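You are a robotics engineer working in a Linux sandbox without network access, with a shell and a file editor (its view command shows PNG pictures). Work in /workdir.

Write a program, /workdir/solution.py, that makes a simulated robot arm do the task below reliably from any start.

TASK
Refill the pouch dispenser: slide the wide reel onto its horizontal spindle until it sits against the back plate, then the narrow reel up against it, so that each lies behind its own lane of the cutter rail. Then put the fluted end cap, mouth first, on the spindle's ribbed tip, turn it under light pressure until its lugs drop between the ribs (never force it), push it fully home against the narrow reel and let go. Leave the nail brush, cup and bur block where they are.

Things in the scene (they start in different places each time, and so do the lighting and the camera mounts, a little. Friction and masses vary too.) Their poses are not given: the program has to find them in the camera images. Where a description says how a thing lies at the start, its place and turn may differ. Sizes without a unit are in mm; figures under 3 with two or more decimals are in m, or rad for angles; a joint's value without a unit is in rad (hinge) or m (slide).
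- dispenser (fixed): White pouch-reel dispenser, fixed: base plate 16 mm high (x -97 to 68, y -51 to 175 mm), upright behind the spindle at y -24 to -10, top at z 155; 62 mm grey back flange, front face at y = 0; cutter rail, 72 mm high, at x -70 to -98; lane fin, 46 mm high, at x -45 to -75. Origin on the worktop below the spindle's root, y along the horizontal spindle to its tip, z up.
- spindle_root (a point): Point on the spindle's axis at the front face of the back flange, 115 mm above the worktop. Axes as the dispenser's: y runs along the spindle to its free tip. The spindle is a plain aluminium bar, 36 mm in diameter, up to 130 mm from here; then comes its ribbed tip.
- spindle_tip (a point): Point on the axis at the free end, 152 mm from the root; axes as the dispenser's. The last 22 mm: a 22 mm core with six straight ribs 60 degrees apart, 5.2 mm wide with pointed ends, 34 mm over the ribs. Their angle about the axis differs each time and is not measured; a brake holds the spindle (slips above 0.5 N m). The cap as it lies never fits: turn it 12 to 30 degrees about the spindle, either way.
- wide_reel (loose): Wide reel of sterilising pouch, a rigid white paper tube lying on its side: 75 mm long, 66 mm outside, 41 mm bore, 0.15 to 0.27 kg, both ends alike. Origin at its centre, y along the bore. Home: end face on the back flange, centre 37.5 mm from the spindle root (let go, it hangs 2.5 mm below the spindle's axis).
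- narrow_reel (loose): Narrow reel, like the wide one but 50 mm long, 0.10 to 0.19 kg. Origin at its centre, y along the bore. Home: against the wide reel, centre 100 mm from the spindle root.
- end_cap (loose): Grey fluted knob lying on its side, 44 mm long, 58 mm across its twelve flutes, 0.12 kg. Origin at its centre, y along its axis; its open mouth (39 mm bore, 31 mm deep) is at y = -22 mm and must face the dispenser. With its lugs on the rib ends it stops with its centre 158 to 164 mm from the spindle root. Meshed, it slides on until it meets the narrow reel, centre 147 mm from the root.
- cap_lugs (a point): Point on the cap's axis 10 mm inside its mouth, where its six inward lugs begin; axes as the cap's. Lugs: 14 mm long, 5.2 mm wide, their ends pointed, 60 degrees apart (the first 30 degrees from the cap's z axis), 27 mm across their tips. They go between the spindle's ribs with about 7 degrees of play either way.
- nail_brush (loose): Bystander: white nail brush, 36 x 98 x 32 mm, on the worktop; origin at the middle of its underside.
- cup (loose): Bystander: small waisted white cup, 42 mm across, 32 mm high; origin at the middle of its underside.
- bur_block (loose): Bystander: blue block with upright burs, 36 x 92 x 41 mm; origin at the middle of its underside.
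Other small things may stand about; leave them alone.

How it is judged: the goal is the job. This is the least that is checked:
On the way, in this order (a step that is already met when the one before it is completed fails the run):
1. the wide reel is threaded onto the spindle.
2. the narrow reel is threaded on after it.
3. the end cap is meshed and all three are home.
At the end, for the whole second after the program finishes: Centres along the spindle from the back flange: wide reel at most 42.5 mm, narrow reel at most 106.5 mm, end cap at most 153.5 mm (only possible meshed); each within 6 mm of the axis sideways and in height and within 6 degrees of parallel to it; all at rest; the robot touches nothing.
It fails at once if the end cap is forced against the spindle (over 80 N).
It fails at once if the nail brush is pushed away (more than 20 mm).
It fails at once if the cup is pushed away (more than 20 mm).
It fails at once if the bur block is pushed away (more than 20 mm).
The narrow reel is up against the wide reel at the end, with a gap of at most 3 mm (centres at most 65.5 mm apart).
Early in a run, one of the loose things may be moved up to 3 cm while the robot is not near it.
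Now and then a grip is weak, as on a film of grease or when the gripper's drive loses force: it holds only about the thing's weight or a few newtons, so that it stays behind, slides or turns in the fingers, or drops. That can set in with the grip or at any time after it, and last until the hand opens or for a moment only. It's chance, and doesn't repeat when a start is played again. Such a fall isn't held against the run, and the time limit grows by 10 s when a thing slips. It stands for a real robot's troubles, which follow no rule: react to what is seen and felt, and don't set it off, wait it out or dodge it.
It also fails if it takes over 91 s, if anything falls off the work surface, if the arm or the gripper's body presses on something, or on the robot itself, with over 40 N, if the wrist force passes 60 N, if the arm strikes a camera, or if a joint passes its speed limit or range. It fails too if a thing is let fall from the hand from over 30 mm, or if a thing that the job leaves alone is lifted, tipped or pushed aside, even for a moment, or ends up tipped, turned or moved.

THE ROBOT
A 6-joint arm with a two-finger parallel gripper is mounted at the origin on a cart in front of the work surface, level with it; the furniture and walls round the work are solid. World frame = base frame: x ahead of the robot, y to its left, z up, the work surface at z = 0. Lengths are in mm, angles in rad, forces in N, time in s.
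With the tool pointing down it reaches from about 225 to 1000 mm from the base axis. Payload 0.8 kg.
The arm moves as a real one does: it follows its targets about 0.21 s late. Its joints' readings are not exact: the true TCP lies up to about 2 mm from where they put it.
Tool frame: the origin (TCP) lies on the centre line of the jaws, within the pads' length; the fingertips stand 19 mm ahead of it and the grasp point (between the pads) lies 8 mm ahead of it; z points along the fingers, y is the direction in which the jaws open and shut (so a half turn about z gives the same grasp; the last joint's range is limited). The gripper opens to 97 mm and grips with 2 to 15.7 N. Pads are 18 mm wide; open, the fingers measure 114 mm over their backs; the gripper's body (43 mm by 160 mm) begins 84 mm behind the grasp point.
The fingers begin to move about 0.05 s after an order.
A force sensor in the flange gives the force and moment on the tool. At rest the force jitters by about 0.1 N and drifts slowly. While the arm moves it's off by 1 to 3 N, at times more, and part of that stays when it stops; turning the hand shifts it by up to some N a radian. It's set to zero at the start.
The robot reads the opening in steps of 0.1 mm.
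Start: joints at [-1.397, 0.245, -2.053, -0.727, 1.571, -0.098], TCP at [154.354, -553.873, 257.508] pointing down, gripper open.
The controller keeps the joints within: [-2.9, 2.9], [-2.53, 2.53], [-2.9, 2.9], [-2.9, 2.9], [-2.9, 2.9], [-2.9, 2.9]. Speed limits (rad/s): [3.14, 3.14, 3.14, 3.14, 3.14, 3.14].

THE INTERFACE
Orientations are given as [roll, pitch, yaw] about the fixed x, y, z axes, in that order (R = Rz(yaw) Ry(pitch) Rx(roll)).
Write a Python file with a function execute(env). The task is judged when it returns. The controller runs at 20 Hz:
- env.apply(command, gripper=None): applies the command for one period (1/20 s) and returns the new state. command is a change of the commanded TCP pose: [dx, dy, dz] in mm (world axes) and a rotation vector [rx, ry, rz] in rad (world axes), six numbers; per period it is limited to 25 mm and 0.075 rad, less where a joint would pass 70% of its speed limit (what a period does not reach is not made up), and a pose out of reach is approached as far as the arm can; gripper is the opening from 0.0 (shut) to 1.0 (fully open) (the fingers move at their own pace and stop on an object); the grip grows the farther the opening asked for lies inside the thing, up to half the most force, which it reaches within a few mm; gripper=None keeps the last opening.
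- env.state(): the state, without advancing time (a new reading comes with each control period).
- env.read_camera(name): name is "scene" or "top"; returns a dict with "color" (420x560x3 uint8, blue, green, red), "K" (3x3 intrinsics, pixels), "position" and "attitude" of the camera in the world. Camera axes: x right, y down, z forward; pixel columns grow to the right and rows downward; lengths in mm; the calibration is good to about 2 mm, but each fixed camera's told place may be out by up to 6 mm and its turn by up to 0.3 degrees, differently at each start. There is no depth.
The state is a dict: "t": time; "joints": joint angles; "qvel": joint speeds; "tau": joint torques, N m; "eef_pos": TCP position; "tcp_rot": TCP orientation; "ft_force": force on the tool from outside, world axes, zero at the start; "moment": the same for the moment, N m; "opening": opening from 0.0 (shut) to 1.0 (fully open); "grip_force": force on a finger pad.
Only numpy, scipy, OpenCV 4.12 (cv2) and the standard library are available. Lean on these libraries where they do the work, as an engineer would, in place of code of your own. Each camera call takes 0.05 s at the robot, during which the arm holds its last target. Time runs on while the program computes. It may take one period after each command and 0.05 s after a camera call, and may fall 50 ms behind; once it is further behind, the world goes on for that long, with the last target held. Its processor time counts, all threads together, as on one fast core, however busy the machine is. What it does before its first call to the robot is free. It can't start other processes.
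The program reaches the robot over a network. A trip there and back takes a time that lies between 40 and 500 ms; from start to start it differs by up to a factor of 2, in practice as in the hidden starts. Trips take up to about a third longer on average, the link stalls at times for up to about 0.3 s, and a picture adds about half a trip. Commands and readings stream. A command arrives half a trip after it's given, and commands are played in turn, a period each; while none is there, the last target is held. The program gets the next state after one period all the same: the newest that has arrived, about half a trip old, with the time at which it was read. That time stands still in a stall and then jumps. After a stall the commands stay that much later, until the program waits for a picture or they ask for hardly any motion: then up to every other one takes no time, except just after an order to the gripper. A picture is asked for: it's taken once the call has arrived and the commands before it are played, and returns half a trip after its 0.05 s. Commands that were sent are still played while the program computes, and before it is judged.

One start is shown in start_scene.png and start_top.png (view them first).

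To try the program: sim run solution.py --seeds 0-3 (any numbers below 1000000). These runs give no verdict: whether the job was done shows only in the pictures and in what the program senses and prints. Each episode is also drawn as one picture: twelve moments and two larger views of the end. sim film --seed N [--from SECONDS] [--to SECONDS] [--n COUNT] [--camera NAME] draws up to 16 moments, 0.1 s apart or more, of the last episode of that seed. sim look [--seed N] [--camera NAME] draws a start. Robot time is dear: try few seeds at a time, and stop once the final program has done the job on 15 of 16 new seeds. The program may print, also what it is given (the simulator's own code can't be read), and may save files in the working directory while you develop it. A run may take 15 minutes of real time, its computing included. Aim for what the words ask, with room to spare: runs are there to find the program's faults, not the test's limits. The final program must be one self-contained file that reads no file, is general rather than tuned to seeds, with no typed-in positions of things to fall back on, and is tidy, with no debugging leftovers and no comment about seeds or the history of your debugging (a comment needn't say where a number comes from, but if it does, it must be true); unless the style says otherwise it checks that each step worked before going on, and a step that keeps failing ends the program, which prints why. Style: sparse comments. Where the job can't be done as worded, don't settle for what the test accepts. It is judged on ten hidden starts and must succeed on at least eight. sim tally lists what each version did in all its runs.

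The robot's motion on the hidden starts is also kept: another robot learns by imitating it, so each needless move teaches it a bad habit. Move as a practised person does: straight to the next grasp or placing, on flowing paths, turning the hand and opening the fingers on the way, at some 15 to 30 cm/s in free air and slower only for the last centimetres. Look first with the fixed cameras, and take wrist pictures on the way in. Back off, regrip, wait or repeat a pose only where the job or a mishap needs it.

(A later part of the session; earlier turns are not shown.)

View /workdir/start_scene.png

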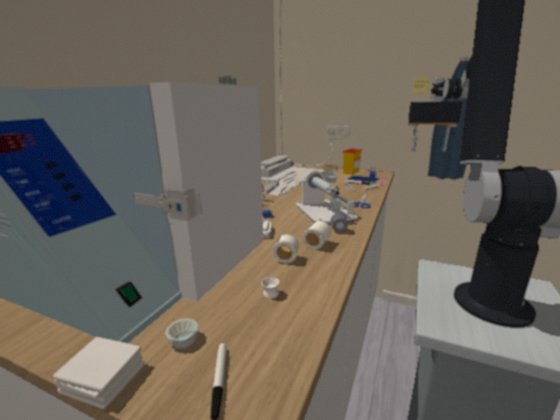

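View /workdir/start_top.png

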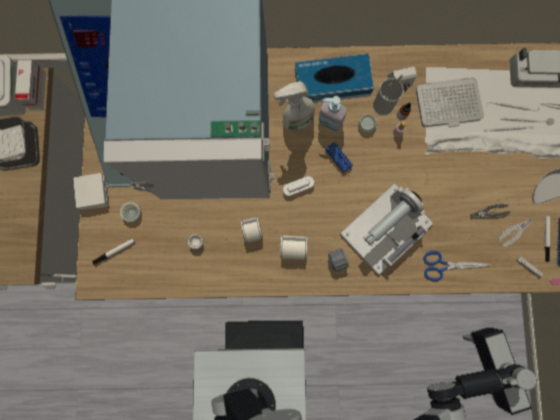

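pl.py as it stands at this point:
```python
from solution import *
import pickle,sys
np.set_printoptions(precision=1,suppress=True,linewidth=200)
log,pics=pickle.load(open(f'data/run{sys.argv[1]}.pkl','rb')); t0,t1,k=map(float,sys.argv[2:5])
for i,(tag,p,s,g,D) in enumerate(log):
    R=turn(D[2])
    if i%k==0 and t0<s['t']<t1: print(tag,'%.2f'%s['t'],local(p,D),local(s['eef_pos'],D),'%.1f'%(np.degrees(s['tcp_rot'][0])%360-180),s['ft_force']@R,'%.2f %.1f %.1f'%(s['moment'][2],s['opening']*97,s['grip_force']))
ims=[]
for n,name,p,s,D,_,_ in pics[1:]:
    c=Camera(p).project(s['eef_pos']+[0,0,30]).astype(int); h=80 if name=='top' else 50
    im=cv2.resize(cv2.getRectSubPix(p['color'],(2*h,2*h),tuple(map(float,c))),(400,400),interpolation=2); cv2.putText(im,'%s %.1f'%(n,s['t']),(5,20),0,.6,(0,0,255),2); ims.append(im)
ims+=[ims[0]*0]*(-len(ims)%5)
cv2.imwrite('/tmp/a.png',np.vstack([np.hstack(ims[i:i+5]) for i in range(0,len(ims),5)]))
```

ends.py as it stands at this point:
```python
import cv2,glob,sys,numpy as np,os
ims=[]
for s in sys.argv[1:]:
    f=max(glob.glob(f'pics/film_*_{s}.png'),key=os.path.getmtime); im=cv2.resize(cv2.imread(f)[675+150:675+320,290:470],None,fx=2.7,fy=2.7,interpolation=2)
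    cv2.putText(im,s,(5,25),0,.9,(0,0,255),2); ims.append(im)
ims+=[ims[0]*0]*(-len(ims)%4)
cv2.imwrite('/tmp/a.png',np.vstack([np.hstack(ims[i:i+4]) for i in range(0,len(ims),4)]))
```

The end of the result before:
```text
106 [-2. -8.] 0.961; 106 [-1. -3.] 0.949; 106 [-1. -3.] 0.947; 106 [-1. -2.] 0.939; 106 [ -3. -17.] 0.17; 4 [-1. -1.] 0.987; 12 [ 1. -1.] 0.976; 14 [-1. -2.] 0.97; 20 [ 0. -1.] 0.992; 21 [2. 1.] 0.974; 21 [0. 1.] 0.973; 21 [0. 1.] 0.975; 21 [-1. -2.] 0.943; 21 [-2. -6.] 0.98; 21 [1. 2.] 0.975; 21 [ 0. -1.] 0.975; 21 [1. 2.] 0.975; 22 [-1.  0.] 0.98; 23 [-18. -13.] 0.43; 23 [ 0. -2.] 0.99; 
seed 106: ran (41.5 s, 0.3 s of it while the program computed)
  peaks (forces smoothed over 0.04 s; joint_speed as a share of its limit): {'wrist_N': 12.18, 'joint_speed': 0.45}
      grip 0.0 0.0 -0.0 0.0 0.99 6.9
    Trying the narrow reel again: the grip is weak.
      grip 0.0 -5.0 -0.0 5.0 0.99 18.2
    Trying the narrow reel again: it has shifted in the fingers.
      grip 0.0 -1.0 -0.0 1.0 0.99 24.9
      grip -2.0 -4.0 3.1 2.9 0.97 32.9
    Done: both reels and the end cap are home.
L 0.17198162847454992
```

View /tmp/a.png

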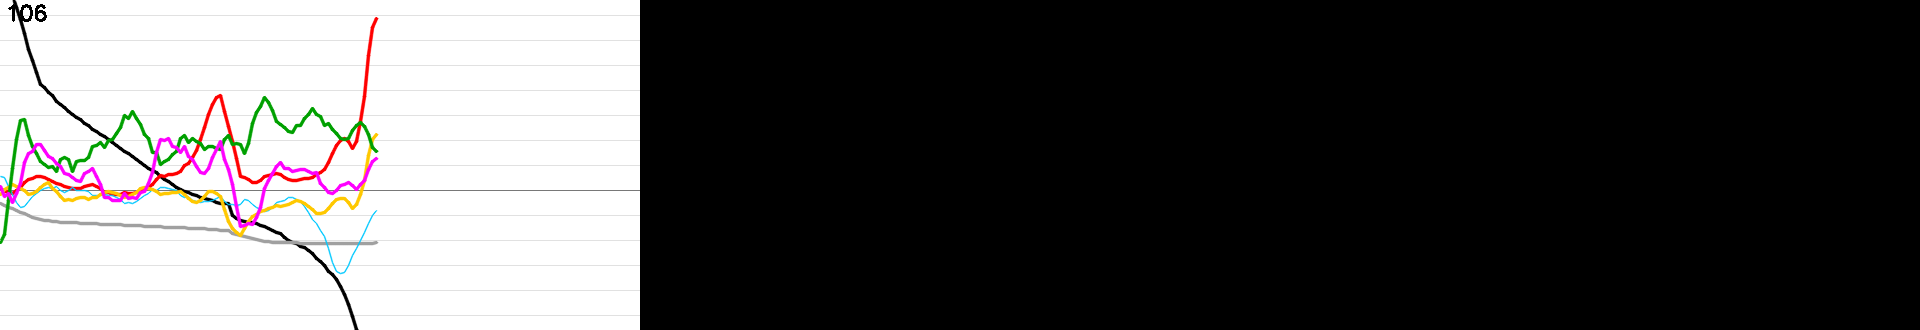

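```bash
cd /workdir && python3 pl.py 106 12.5 18.5 2 | cut -c1-120
```

```text
pick 12.56 [ 93.9 236.9  38.6] [ 78.5 235.6 102.2] 0.0 [ 1.5 -2.1  1.4] -0.09 92.0 0.0
pick 12.65 [ 93.9 236.9  30.5] [ 84.9 235.7  90. ] 0.1 [ 1.1 -3.6  2. ] -0.05 92.0 0.0
pick 12.76 [ 93.9 236.9  26.5] [ 88.1 236.7  71.6] -0.1 [ 2.1 -2.6  1. ] -0.06 92.0 0.0
pick 12.85 [ 93.9 236.9  26. ] [ 89.  237.1  57.7] -0.2 [ 1.9 -1.5  1.2] -0.05 92.0 0.0
pick 12.96 [ 93.9 236.9  26. ] [ 89.5 237.4  44.2] -0.2 [ 1.6 -2.   0.7] -0.08 92.0 0.0
pick 13.06 [ 93.9 236.9  26. ] [ 90.3 237.2  35.3] -0.2 [ 2.4 -3.2  0.3] -0.07 92.0 0.0
pick 13.17 [ 93.9 236.9  26. ] [ 91.7 237.   29.7] -0.1 [ 2.3 -2.5  1.3] -0.07 92.0 0.0
pick 13.24 [ 93.9 236.9  26. ] [ 92.5 236.9  28. ] -0.1 [ 2.4 -2.7  0.3] -0.09 92.0 0.0
pick 13.36 [ 93.9 236.9  26. ] [ 93.4 236.8  27. ] -0.0 [ 2.  -2.5  0.2] -0.10 80.6 0.0
carry 13.46 [ 93.9 236.9  27. ] [ 93.7 236.9  26.6] 0.0 [ 1.4 -0.7 -0.4] -0.08 66.2 1.6
carry 13.55 [ 93.9 236.9  35.4] [ 93.8 236.8  26.6] 0.0 [-0.2 -0.6  4.7] -0.07 66.1 7.8
carry 13.66 [ 93.9 236.9  52. ] [ 93.8 236.8  26.5] 0.0 [ 1.  -1.8  1. ] -0.08 66.1 7.9
carry 13.75 [ 93.9 236.9  76.3] [ 93.9 236.9  26.5] 0.0 [ 1.6 -3.1  1.3] -0.09 66.2 4.5
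set_down 13.83 [ 93.9 236.9  82.1] [ 93.3 237.9  27.5] -0.4 [ 2.2 -3.2 -1.4] -0.07 66.2 4.4
set_down 13.96 [ 93.9 236.9  77.2] [ 93.4 237.7  42. ] -0.5 [ 2.  -2.1 -1.8] -0.06 66.2 7.8
set_down 14.06 [ 93.9 236.9  68.9] [ 93.8 237.   60.1] -0.3 [ 1.8 -3.1 -1. ] -0.08 66.2 7.8
set_down 14.16 [ 93.9 236.9  59.3] [ 94.1 236.6  72. ] -0.0 [ 1.2 -3.1 -0.5] -0.07 66.2 7.8
set_down 14.25 [ 93.9 236.9  51.6] [ 94.1 236.5  74.4] 0.0 [ 0.5 -3.7 -2.5] -0.07 66.2 7.8
set_down 14.34 [ 93.9 236.9  45. ] [ 94.4 235.9  73.8] 0.2 [ 1.4 -2.1 -0.4] -0.06 66.2 7.8
set_down 14.47 [ 93.9 236.9  38.4] [ 94.7 235.3  65.5] 0.3 [ 2.  -2.4 -1.4] -0.07 66.2 7.8
set_down 14.56 [ 93.9 236.9  32.4] [ 94.6 235.6  57.3] 0.2 [ 1.3 -3.2 -1.9] -0.10 66.2 7.8
set_down 14.65 [ 93.9 236.9  28.3] [ 94.5 235.8  50.1] 0.1 [ 1.4 -2.1 -0.9] -0.08 66.2 7.8
set_down 14.77 [ 93.9 236.9  26.3] [ 94.4 236.   41.9] 0.1 [ 1.4 -2.5 -1.4] -0.07 66.2 7.8
set_down 14.86 [ 93.9 236.9  26. ] [ 94.2 236.3  36.2] 0.0 [ 1.1 -2.7 -0.1] -0.08 66.2 7.8
set_down 14.95 [ 93.9 236.9  26. ] [ 94.  236.7  31.5] -0.0 [ 2.1 -1.9 -1.2] -0.07 66.2 7.8
set_down 15.05 [ 93.9 236.9  26. ] [ 93.9 236.9  28.3] -0.0 [ 1.7 -2.8 -2.2] -0.07 66.2 7.8
recover 15.17 [ 93.9 236.9  26. ] [ 94.1 236.6  27.6] 0.1 [-0.8  2.3  8.5] -0.07 66.1 7.7
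recover 15.22 [ 93.9 236.9  26. ] [ 94.1 236.5  27.5] 0.1 [-0.9  2.4  8.9] -0.09 66.1 7.8
recover 15.36 [ 93.9 236.9  26. ] [ 94.1 236.5  27.1] 0.1 [ 1.4 -1.4  0.9] -0.05 68.5 0.0
pick 15.44 [ 93.9 236.9  26. ] [ 94.  236.7  26.5] 0.1 [ 1.4 -2.   0.1] -0.07 78.7 0.0
pick 15.56 [ 93.9 236.9  26. ] [ 93.9 236.8  26.1] 0.0 [ 1.6 -2.2  0.1] -0.07 90.5 0.0
pick 15.66 [ 93.9 236.9  26. ] [ 93.9 236.8  26. ] 0.0 [ 1.5 -2.3  0.1] -0.07 91.8 0.0
pick 15.73 [ 93.9 236.9  26. ] [ 93.9 236.9  26. ] 0.0 [ 1.3 -2.1  0.2] -0.06 92.0 0.0
pick 15.86 [ 93.9 236.9  26. ] [ 93.9 236.9  26. ] 0.0 [ 1.4 -2.3 -0. ] -0.06 92.0 0.0
pick 15.96 [ 93.9 236.9  26. ] [ 93.9 236.8  26. ] 0.0 [ 1.4 -2.1  0. ] -0.07 89.6 0.0
pick 16.06 [ 93.9 236.9  26. ] [ 93.9 236.9  26. ] 0.0 [ 1.5 -2.3  0.1] -0.07 77.1 0.0
carry 16.17 [ 93.9 236.9  30.2] [ 94.  236.7  26.1] 0.0 [ 1.5 -3.2  1.9] -0.07 65.9 7.8
carry 16.27 [ 93.9 236.9  42.6] [ 94.  236.7  26.1] 0.0 [ 1.6 -3.   2.3] -0.07 65.9 7.8
carry 16.35 [ 93.9 236.9  63.4] [ 94.  236.7  26.1] 0.0 [ 1.4 -2.9  2.4] -0.06 65.9 7.8
carry 16.46 [ 93.9 236.9  83. ] [ 93.4 237.7  26.2] -0.3 [ 1.5 -2.8 -1.7] -0.05 65.9 7.9
carry 16.55 [ 93.9 236.9  95.4] [ 93.1 238.3  32.3] -0.6 [ 1.4 -1.8 -2.3] -0.06 65.9 7.9
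carry 16.65 [ 93.3 236.7 107.7] [ 93.5 237.6  48.1] -0.5 [ 0.4 -1.6 -2. ] -0.07 66.2 7.8
carry 16.77 [ 86.5 235.3 117.7] [ 93.6 237.4  68.9] -0.4 [ 1.1 -1.5 -1.8] -0.09 66.2 7.9
carry 16.86 [ 75.3 232.9 122.1] [ 93.1 238.4  82.2] -0.4 [ 0.9 -2.1 -1.6] -0.06 66.2 7.8
carry 16.94 [ 63.3 230.3 123.1] [ 92.4 239.7  92.7] -0.5 [ 2.2 -1.9 -1.5] -0.06 66.2 7.8
carry 17.05 [ 51.2 227.7 122.4] [ 90.4 240.  105.2] -0.5 [ 1.9 -0.9 -2.5] -0.05 66.2 7.8
carry 17.12 [ 39.2 224.8 120.8] [ 86.4 237.5 112.3] -0.2 [ 0.9 -0.8 -1.5] -0.04 66.2 7.8
carry 17.26 [ 27.7 220.8 118.9] [ 74.7 231.9 119.8] 0.1 [2.  0.3 0. ] -0.03 66.2 7.8
carry 17.36 [ 17.  215.  116.6] [ 63.  229.8 120.4] -0.0 [ 0.2 -0.6 -1.1] -0.02 66.2 7.8
carry 17.45 [  8.7 207.7 114. ] [ 52.  227.8 119.5] -0.2 [ 1.1  0.8 -0.6] -0.03 66.2 7.8
carry 17.56 [  2.6 195.9 110.5] [ 39.4 223.9 118.4] -0.1 [-0.4 -0.  -2.5] 0.00 66.2 7.8
carry 17.67 [  1.4 188.  108.3] [ 27.9 217.9 118.6] 0.0 [ 0.3 -0.5 -1.5] 0.02 66.2 7.8
carry 17.73 [  1.4 187.  108. ] [ 22.3 214.4 118.4] 0.1 [ 0.8 -0.9 -1.5] 0.02 66.2 7.8
carry 17.87 [  1.4 187.  108. ] [ 10.4 206.7 112.8] -0.1 [-0.9  0.8 -1.6] 0.01 66.2 7.8
carry 17.93 [  1.4 187.  108. ] [  7.9 201.8 111.2] -0.1 [-0.4  0.7 -1. ] 0.01 66.2 7.8
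set_down 18.32 [  4.4 188.6 108. ] [  2.2 188.4 108.2] 0.0 [-1.   1.2 -1.5] 0.03 66.2 7.9
set_down 18.41 [ 13.3 193.4 108. ] [  1.8 187.8 108.1] 0.0 [-0.9  1.  -1.7] 0.01 66.2 7.9
```

```bash
cd /workdir && cp solution.py v6d.py && sed -i '/#D$/d' solution.py && awk 'length>120{print FNR": "length}' solution.py; grep -n "print(" solution.py; sim run solution.py --seeds 200-203 | grep -v "drawn\|printed"; sim run solution.py --seeds 204-207 | grep -v "drawn\|printed"
```

```text
851:        print(f"Taking the {part.name} afresh on the spindle.")
918:                    print(f"Trying the {part.name} again: {mishap}.")
930:        print("Done: both reels and the end cap are home.")
932:        print(f"Stopped: {reason}.")
seed 200: ran (35.83 s, 0.28 s of it while the program computed)
  peaks (forces smoothed over 0.04 s; joint_speed as a share of its limit): {'wrist_N': 15.55, 'joint_speed': 0.53}
    Done: both reels and the end cap are home.
seed 201: ran (31.37 s, 0.29 s of it while the program computed)
  peaks (forces smoothed over 0.04 s; joint_speed as a share of its limit): {'wrist_N': 11.87, 'joint_speed': 0.53}
    Done: both reels and the end cap are home.
seed 202: ran (32.95 s, 0.29 s of it while the program computed)
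  peaks (forces smoothed over 0.04 s; joint_speed as a share of its limit): {'wrist_N': 11.9, 'joint_speed': 0.45}
    Done: both reels and the end cap are home.
seed 203: ran (49.53 s, 0.33 s of it while the program computed)
  peaks (forces smoothed over 0.04 s; joint_speed as a share of its limit): {'wrist_N': 17.41, 'joint_speed': 0.55}
    Taking the wide reel afresh on the spindle.
    Trying the narrow reel again: it has shifted in the fingers.
    Done: both reels and the end cap are home.
4 run
seed 204: ran (34.29 s, 0.29 s of it while the program computed)
  peaks (forces smoothed over 0.04 s; joint_speed as a share of its limit): {'wrist_N': 12.78, 'joint_speed': 0.46}
    Taking the end cap afresh on the spindle.
    Done: both reels and the end cap are home.
seed 205: ran (32.07 s, 0.28 s of it while the program computed)
  peaks (forces smoothed over 0.04 s; joint_speed as a share of its limit): {'wrist_N': 13.42, 'joint_speed': 0.47}
    Trying the narrow reel again: the grip is weak.
    Done: both reels and the end cap are home.
seed 206: ran (32.27 s, 0.31 s of it while the program computed)
  peaks (forces smoothed over 0.04 s; joint_speed as a share of its limit): {'wrist_N': 11.71, 'joint_speed': 0.31}
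    Done: both reels and the end cap are home.
seed 207: ran (30.78 s, 0.29 s of it while the program computed)
  peaks (forces smoothed over 0.04 s; joint_speed as a share of its limit): {'wrist_N': 13.08, 'joint_speed': 0.47}
    Done: both reels and the end cap are home.
4 run
```

```bash
cd /workdir && sim run solution.py --seeds 208-211 | grep -v "drawn\|printed"; sim run solution.py --seeds 212-215 | grep -v "drawn\|printed"; python3 ends.py $(seq 200 215)
```

View /tmp/a.png

```text
seed 208: ran (31.33 s, 0.28 s of it while the program computed)
  peaks (forces smoothed over 0.04 s; joint_speed as a share of its limit): {'wrist_N': 13.55, 'joint_speed': 0.43}
    Done: both reels and the end cap are home.
seed 209: ran (30.87 s, 0.3 s of it while the program computed)
  peaks (forces smoothed over 0.04 s; joint_speed as a share of its limit): {'wrist_N': 12.67, 'joint_speed': 0.32}
    Done: both reels and the end cap are home.
seed 210: ran (31.97 s, 0.28 s of it while the program computed)
  peaks (forces smoothed over 0.04 s; joint_speed as a share of its limit): {'wrist_N': 12.14, 'joint_speed': 0.53}
    Done: both reels and the end cap are home.
seed 211: ran (35.38 s, 0.3 s of it while the program computed)
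  peaks (forces smoothed over 0.04 s; joint_speed as a share of its limit): {'wrist_N': 14.67, 'joint_speed': 0.53}
    Done: both reels and the end cap are home.
4 run
seed 212: ran (34.53 s, 0.29 s of it while the program computed)
  peaks (forces smoothed over 0.04 s; joint_speed as a share of its limit): {'wrist_N': 13.04, 'joint_speed': 0.36}
    Done: both reels and the end cap are home.
seed 213: ran (40.86 s, 0.29 s of it while the program computed)
  peaks (forces smoothed over 0.04 s; joint_speed as a share of its limit): {'wrist_N': 13.01, 'joint_speed': 0.43}
    Trying the wide reel again: it has shifted in the fingers.
    Done: both reels and the end cap are home.
seed 214: ran (32.67 s, 0.29 s of it while the program computed)
  peaks (forces smoothed over 0.04 s; joint_speed as a share of its limit): {'wrist_N': 13.48, 'joint_speed': 0.48}
    Done: both reels and the end cap are home.
seed 215: ran (31.36 s, 0.3 s of it while the program computed)
  peaks (forces smoothed over 0.04 s; joint_speed as a share of its limit): {'wrist_N': 13.4, 'joint_speed': 0.55}
    Done: both reels and the end cap are home.
4 run
```

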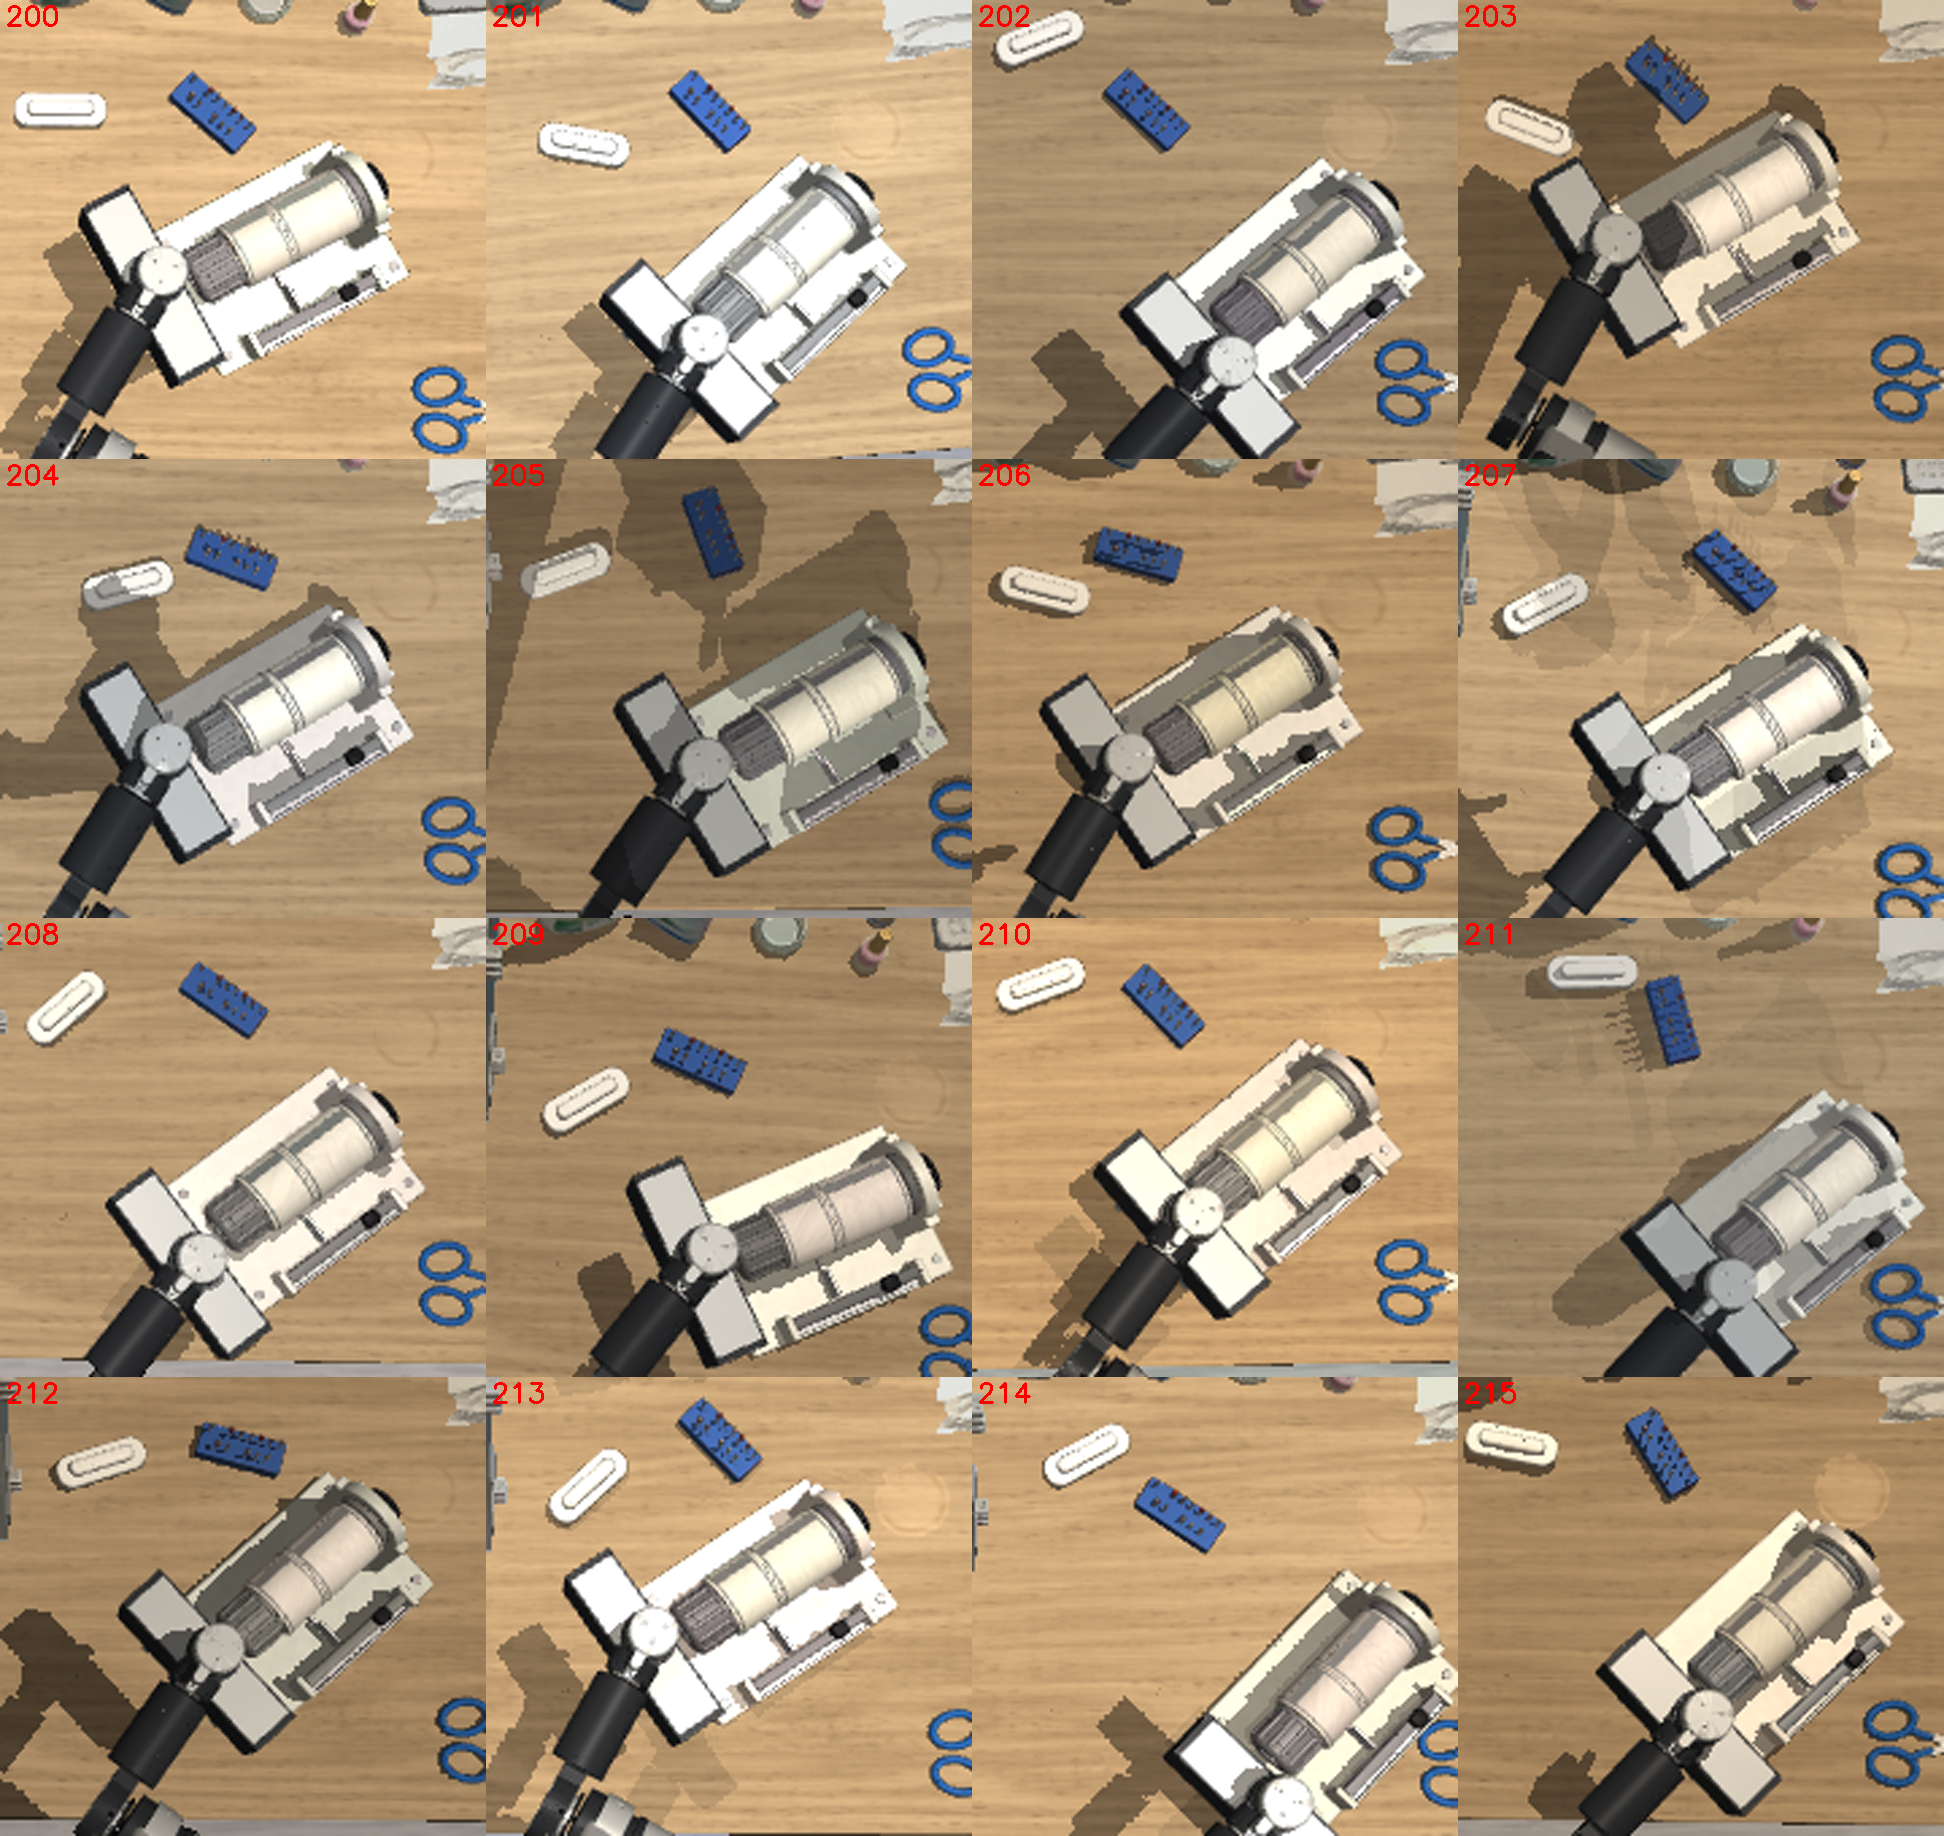

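```bash
cd /workdir && for s in $(seq 200 215); do sim film --seed $s --camera top --n 2 | tail -1; done > /tmp/l.txt; head -2 /tmp/l.txt; python3 - <<'E'
import cv2,numpy as np
ims=[]
for l in open('/tmp/l.txt'):
    f=l.split()[-1]; im=cv2.imread(f); h,w=im.shape[:2]
    if not ims: print(im.shape)
    cw=round(h*4/3); a,b=im[:,:cw],im[:,cw:2*cw]
    g=lambda i: cv2.cvtColor(i,6)
    o=np.dstack([g(b),g(b),g(a)])[int(.2*h):int(.75*h),int(.1*cw):int(.95*cw)]
    o=cv2.resize(o,(490,238),interpolation=2); cv2.putText(o,f[-7:-4],(3,18),0,.6,(0,255,255),2); ims.append(o)
cv2.imwrite('/tmp/a.png',np.vstack([np.hstack(ims[i:i+4]) for i in range(0,16,4)]))
E
sim film --seed 203 --from 5 --to 30 --n 16 --camera top; sim tally | tail -25
```

View /tmp/a.png

```text
picture: /workdir/pics/part_3_200.png
picture: /workdir/pics/part_4_201.png
(450, 1200, 3)
picture: /workdir/pics/part_19_203.png
versions 1-13: 44 runs
version 14, dev.py: 1 runs, on seeds 5; peak wrist force 13 N, highest fall 0 mm, largest shift of a thing to be left alone 0 mm
version 15, dev.py: 4 runs, on seeds 20-23; peak wrist force 14 N, highest fall 0 mm, largest shift of a thing to be left alone 0 mm
version 16, dev.py: 1 runs, on seeds 22; peak wrist force 13 N, highest fall 2 mm, largest shift of a thing to be left alone 0 mm
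version 17, dev.py: 1 runs, on seeds 21; peak wrist force 43 N, highest fall 0 mm, largest shift of a thing to be left alone 0 mm
version 18, dev.py: 1 runs, on seeds 23; peak wrist force 14 N, highest fall 0 mm, largest shift of a thing to be left alone 0 mm
version 19, dev.py: 1 runs, on seeds 21; peak wrist force 14 N, highest fall 0 mm, largest shift of a thing to be left alone 0 mm
version 20, dev.py: 3 runs, on seeds 4,12,14; peak wrist force 15 N, highest fall 0 mm, largest shift of a thing to be left alone 0 mm
version 21, dev.py: 1 runs, on seeds 12; peak wrist force 14 N, highest fall 0 mm, largest shift of a thing to be left alone 0 mm
version 22, solution.py: 12 runs, on seeds 100-111; peak wrist force 14 N, highest fall 0 mm, largest shift of a thing to be left alone 0 mm
version 23, dev.py: 1 runs, on seeds 106; peak wrist force 12 N, highest fall 0 mm, largest shift of a thing to be left alone 0 mm
version 24, dev.py: 1 runs, on seeds 106; peak wrist force 12 N, highest fall 0 mm, largest shift of a thing to be left alone 0 mm
version 25, solution.py as it stands: 16 runs, on seeds 200-215; peak wrist force 17 N, highest fall 0 mm, largest shift of a thing to be left alone 0 mm
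```

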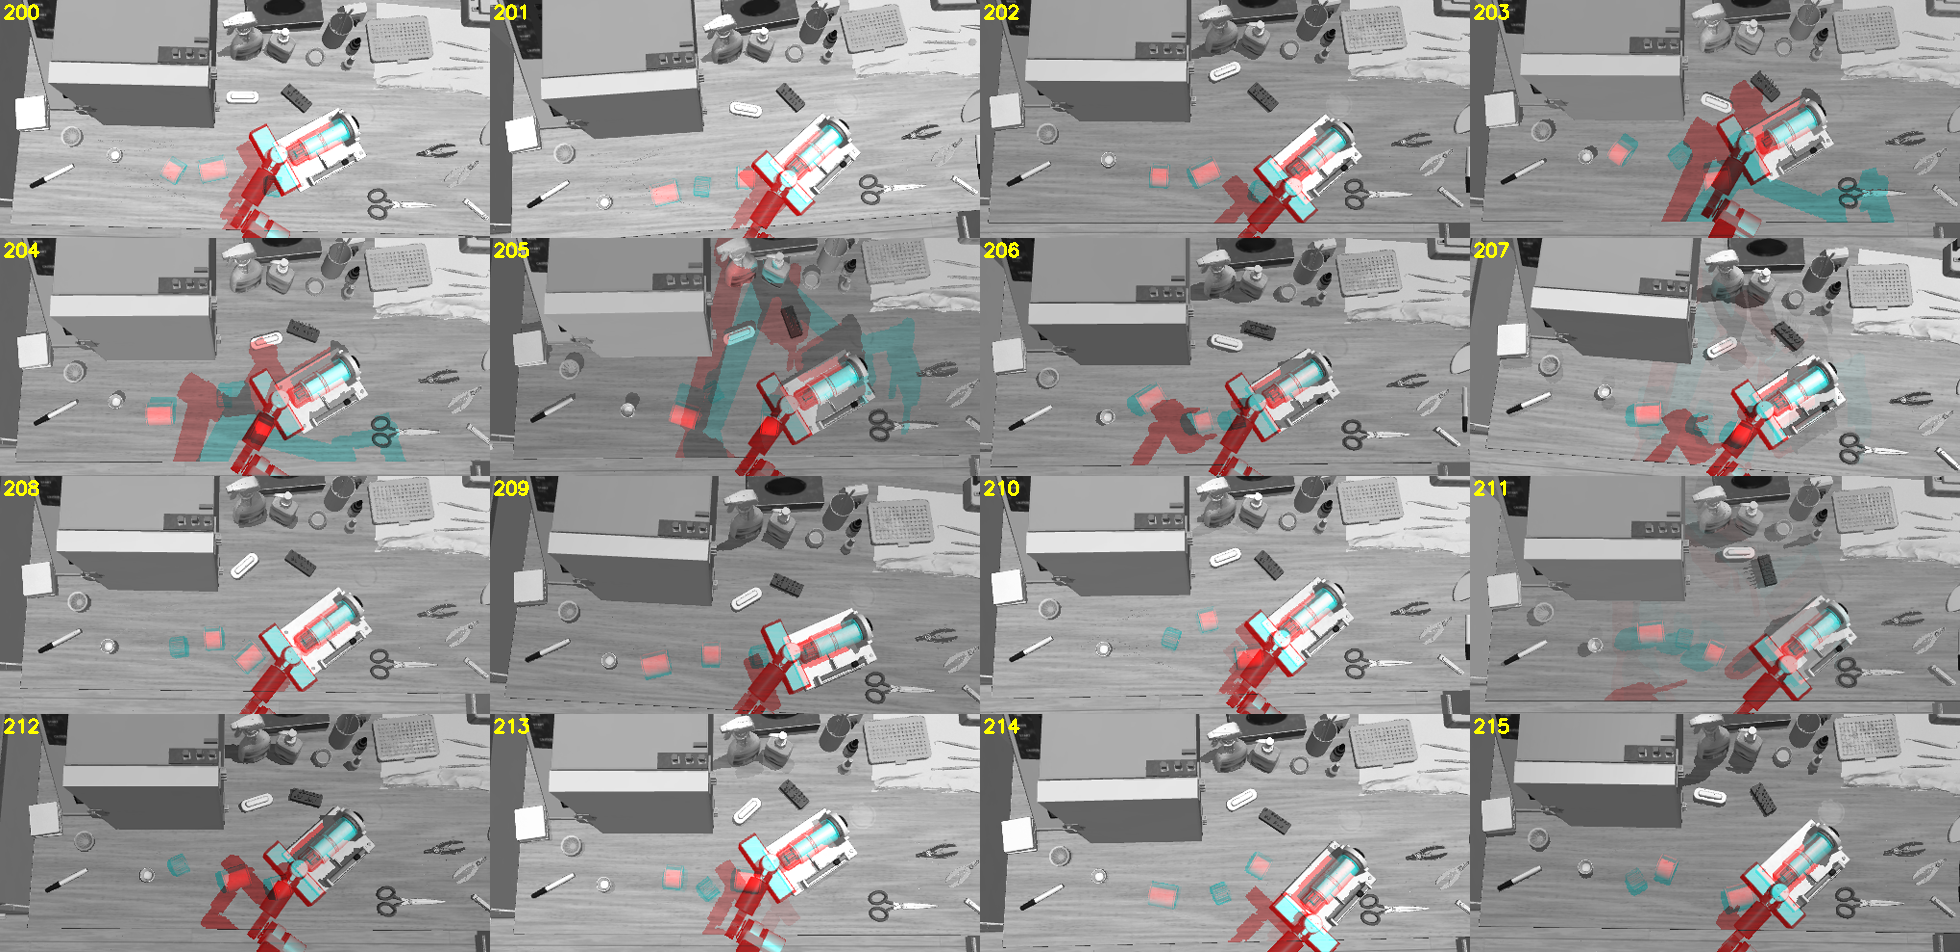

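View /workdir/pics/part_19_203.png

```bash
cd /workdir && grep -n "#" solution.py | cut -c1-150; grep -n "^import\|^from\|open(" solution.py; wc -l solution.py
```

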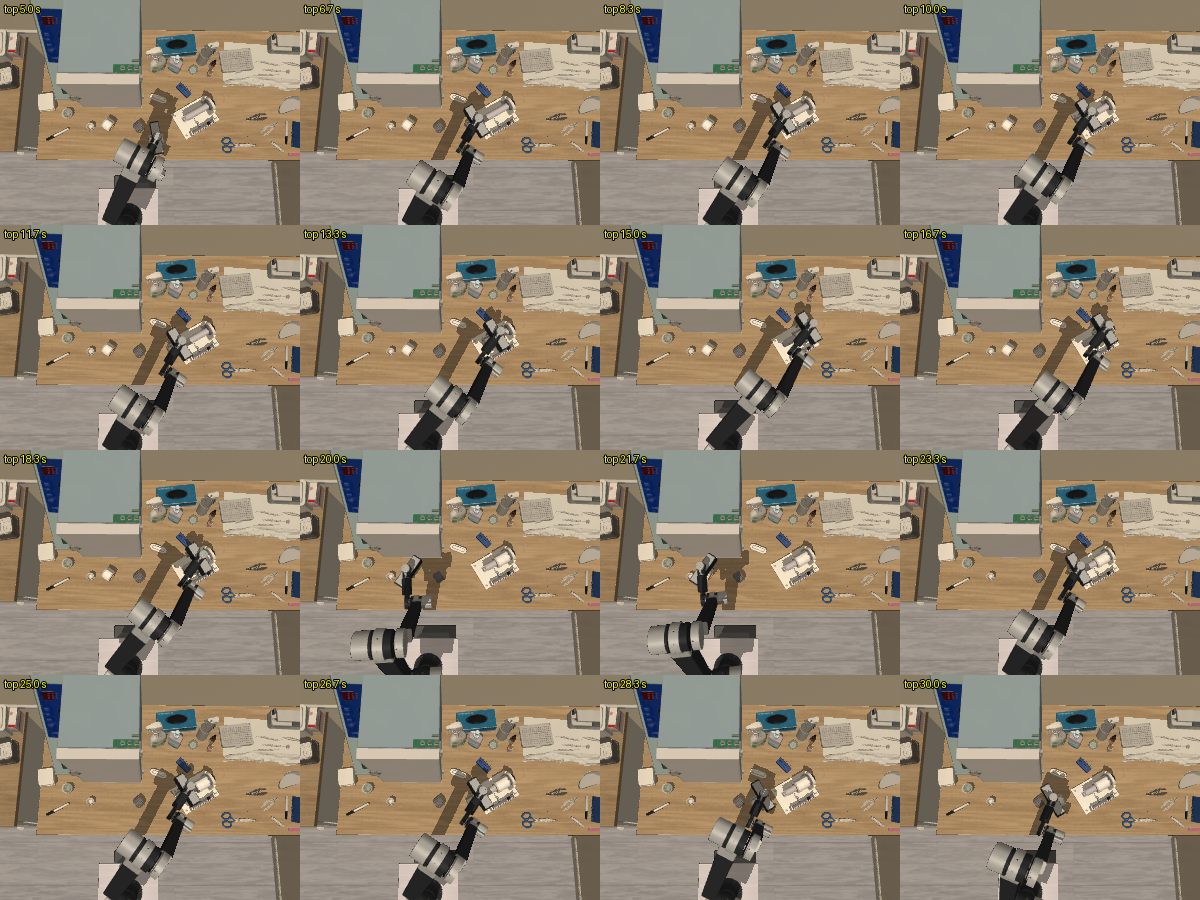

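```text
18:Grasp = namedtuple("Grasp", "pose ahead opening room")  # ahead: from the TCP to the part's centre
29:BORE_PLAY = 2.4  # how far a held reel goes sideways before it brushes the bar
30:SIGHT_BIAS = 1.1  # the spindle tends to be felt this far to the side of where it is seen
32:START = np.array([154.354, -553.873, 257.508, 0.0, 0.0, np.pi / 2 - 1.299])  # the arm's target at the start
34:LID = (20.2, 75.2, -152.3)  # light top of the gripper's body: half sizes and tool z
35:LEVER = 0.16  # m from the force sensor to a held part
57:# Geometry
120:# Vision
324:        if part is CAP:  # only the direction of the disc's edge counts, as a shadow may lie across it
349:# Motion
449:# The job
460:        self.lying = {}  # poses of the parts that are not yet on the spindle
469:        self.fresh = set()  # parts that need no further look
472:        self.axis_x, self.felt = SIGHT_BIAS, {}  # the spindle's sideways place, and what each reel felt of it
473:        self.doubted = np.full(2, np.inf)  # how the held part looked when its grip was last rejected
474:        self.misses = 0  # after a miss the cap's turn starts half a rib pitch away
528:        lowest = np.arctan2(y, x) - np.radians(75)  # keeps the last joint in range
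574:        # Early on the part may yet be moved, so the look is from close by; later a full view matters more.
593:            view = self.look("top")  # it may still be moving
689:        # The jaws centre the part sideways, so a sideways look means that it sits forward or back.
697:            if np.linalg.norm(self.doubted - before) > 1.5:  # the same look after a fresh grip is a trick of the light
741:            if arm.opening < 2 * part.radius - 1.2 and left_at < TIP - 3:  # it has stayed behind on the bar
786:        # The turn starts before the lugs touch: the joints take up their friction while the cap is free.
789:        sense, best, idle = -np.radians(1), np.inf, 0.0  # idle: degrees turned since the cap last got deeper
798:            if push < 0.4:  # the sensor's zero shifts as the hand turns
807:                # This may be point on point, where turning under load would wedge the lugs, so ease the pressure.
812:            elif excess > 1.5 and depth > 153 and idle > 11:  # the gap lies the other way
818:                    # Feeding faster than the slope allows would tip the cap in the fingers.
6:from collections import namedtuple
7:from itertools import product
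9:import cv2
10:import numpy as np
11:from scipy.interpolate import BSpline
12:from scipy.optimize import least_squares
13:from scipy.spatial.transform import Rotation
932 solution.py
```

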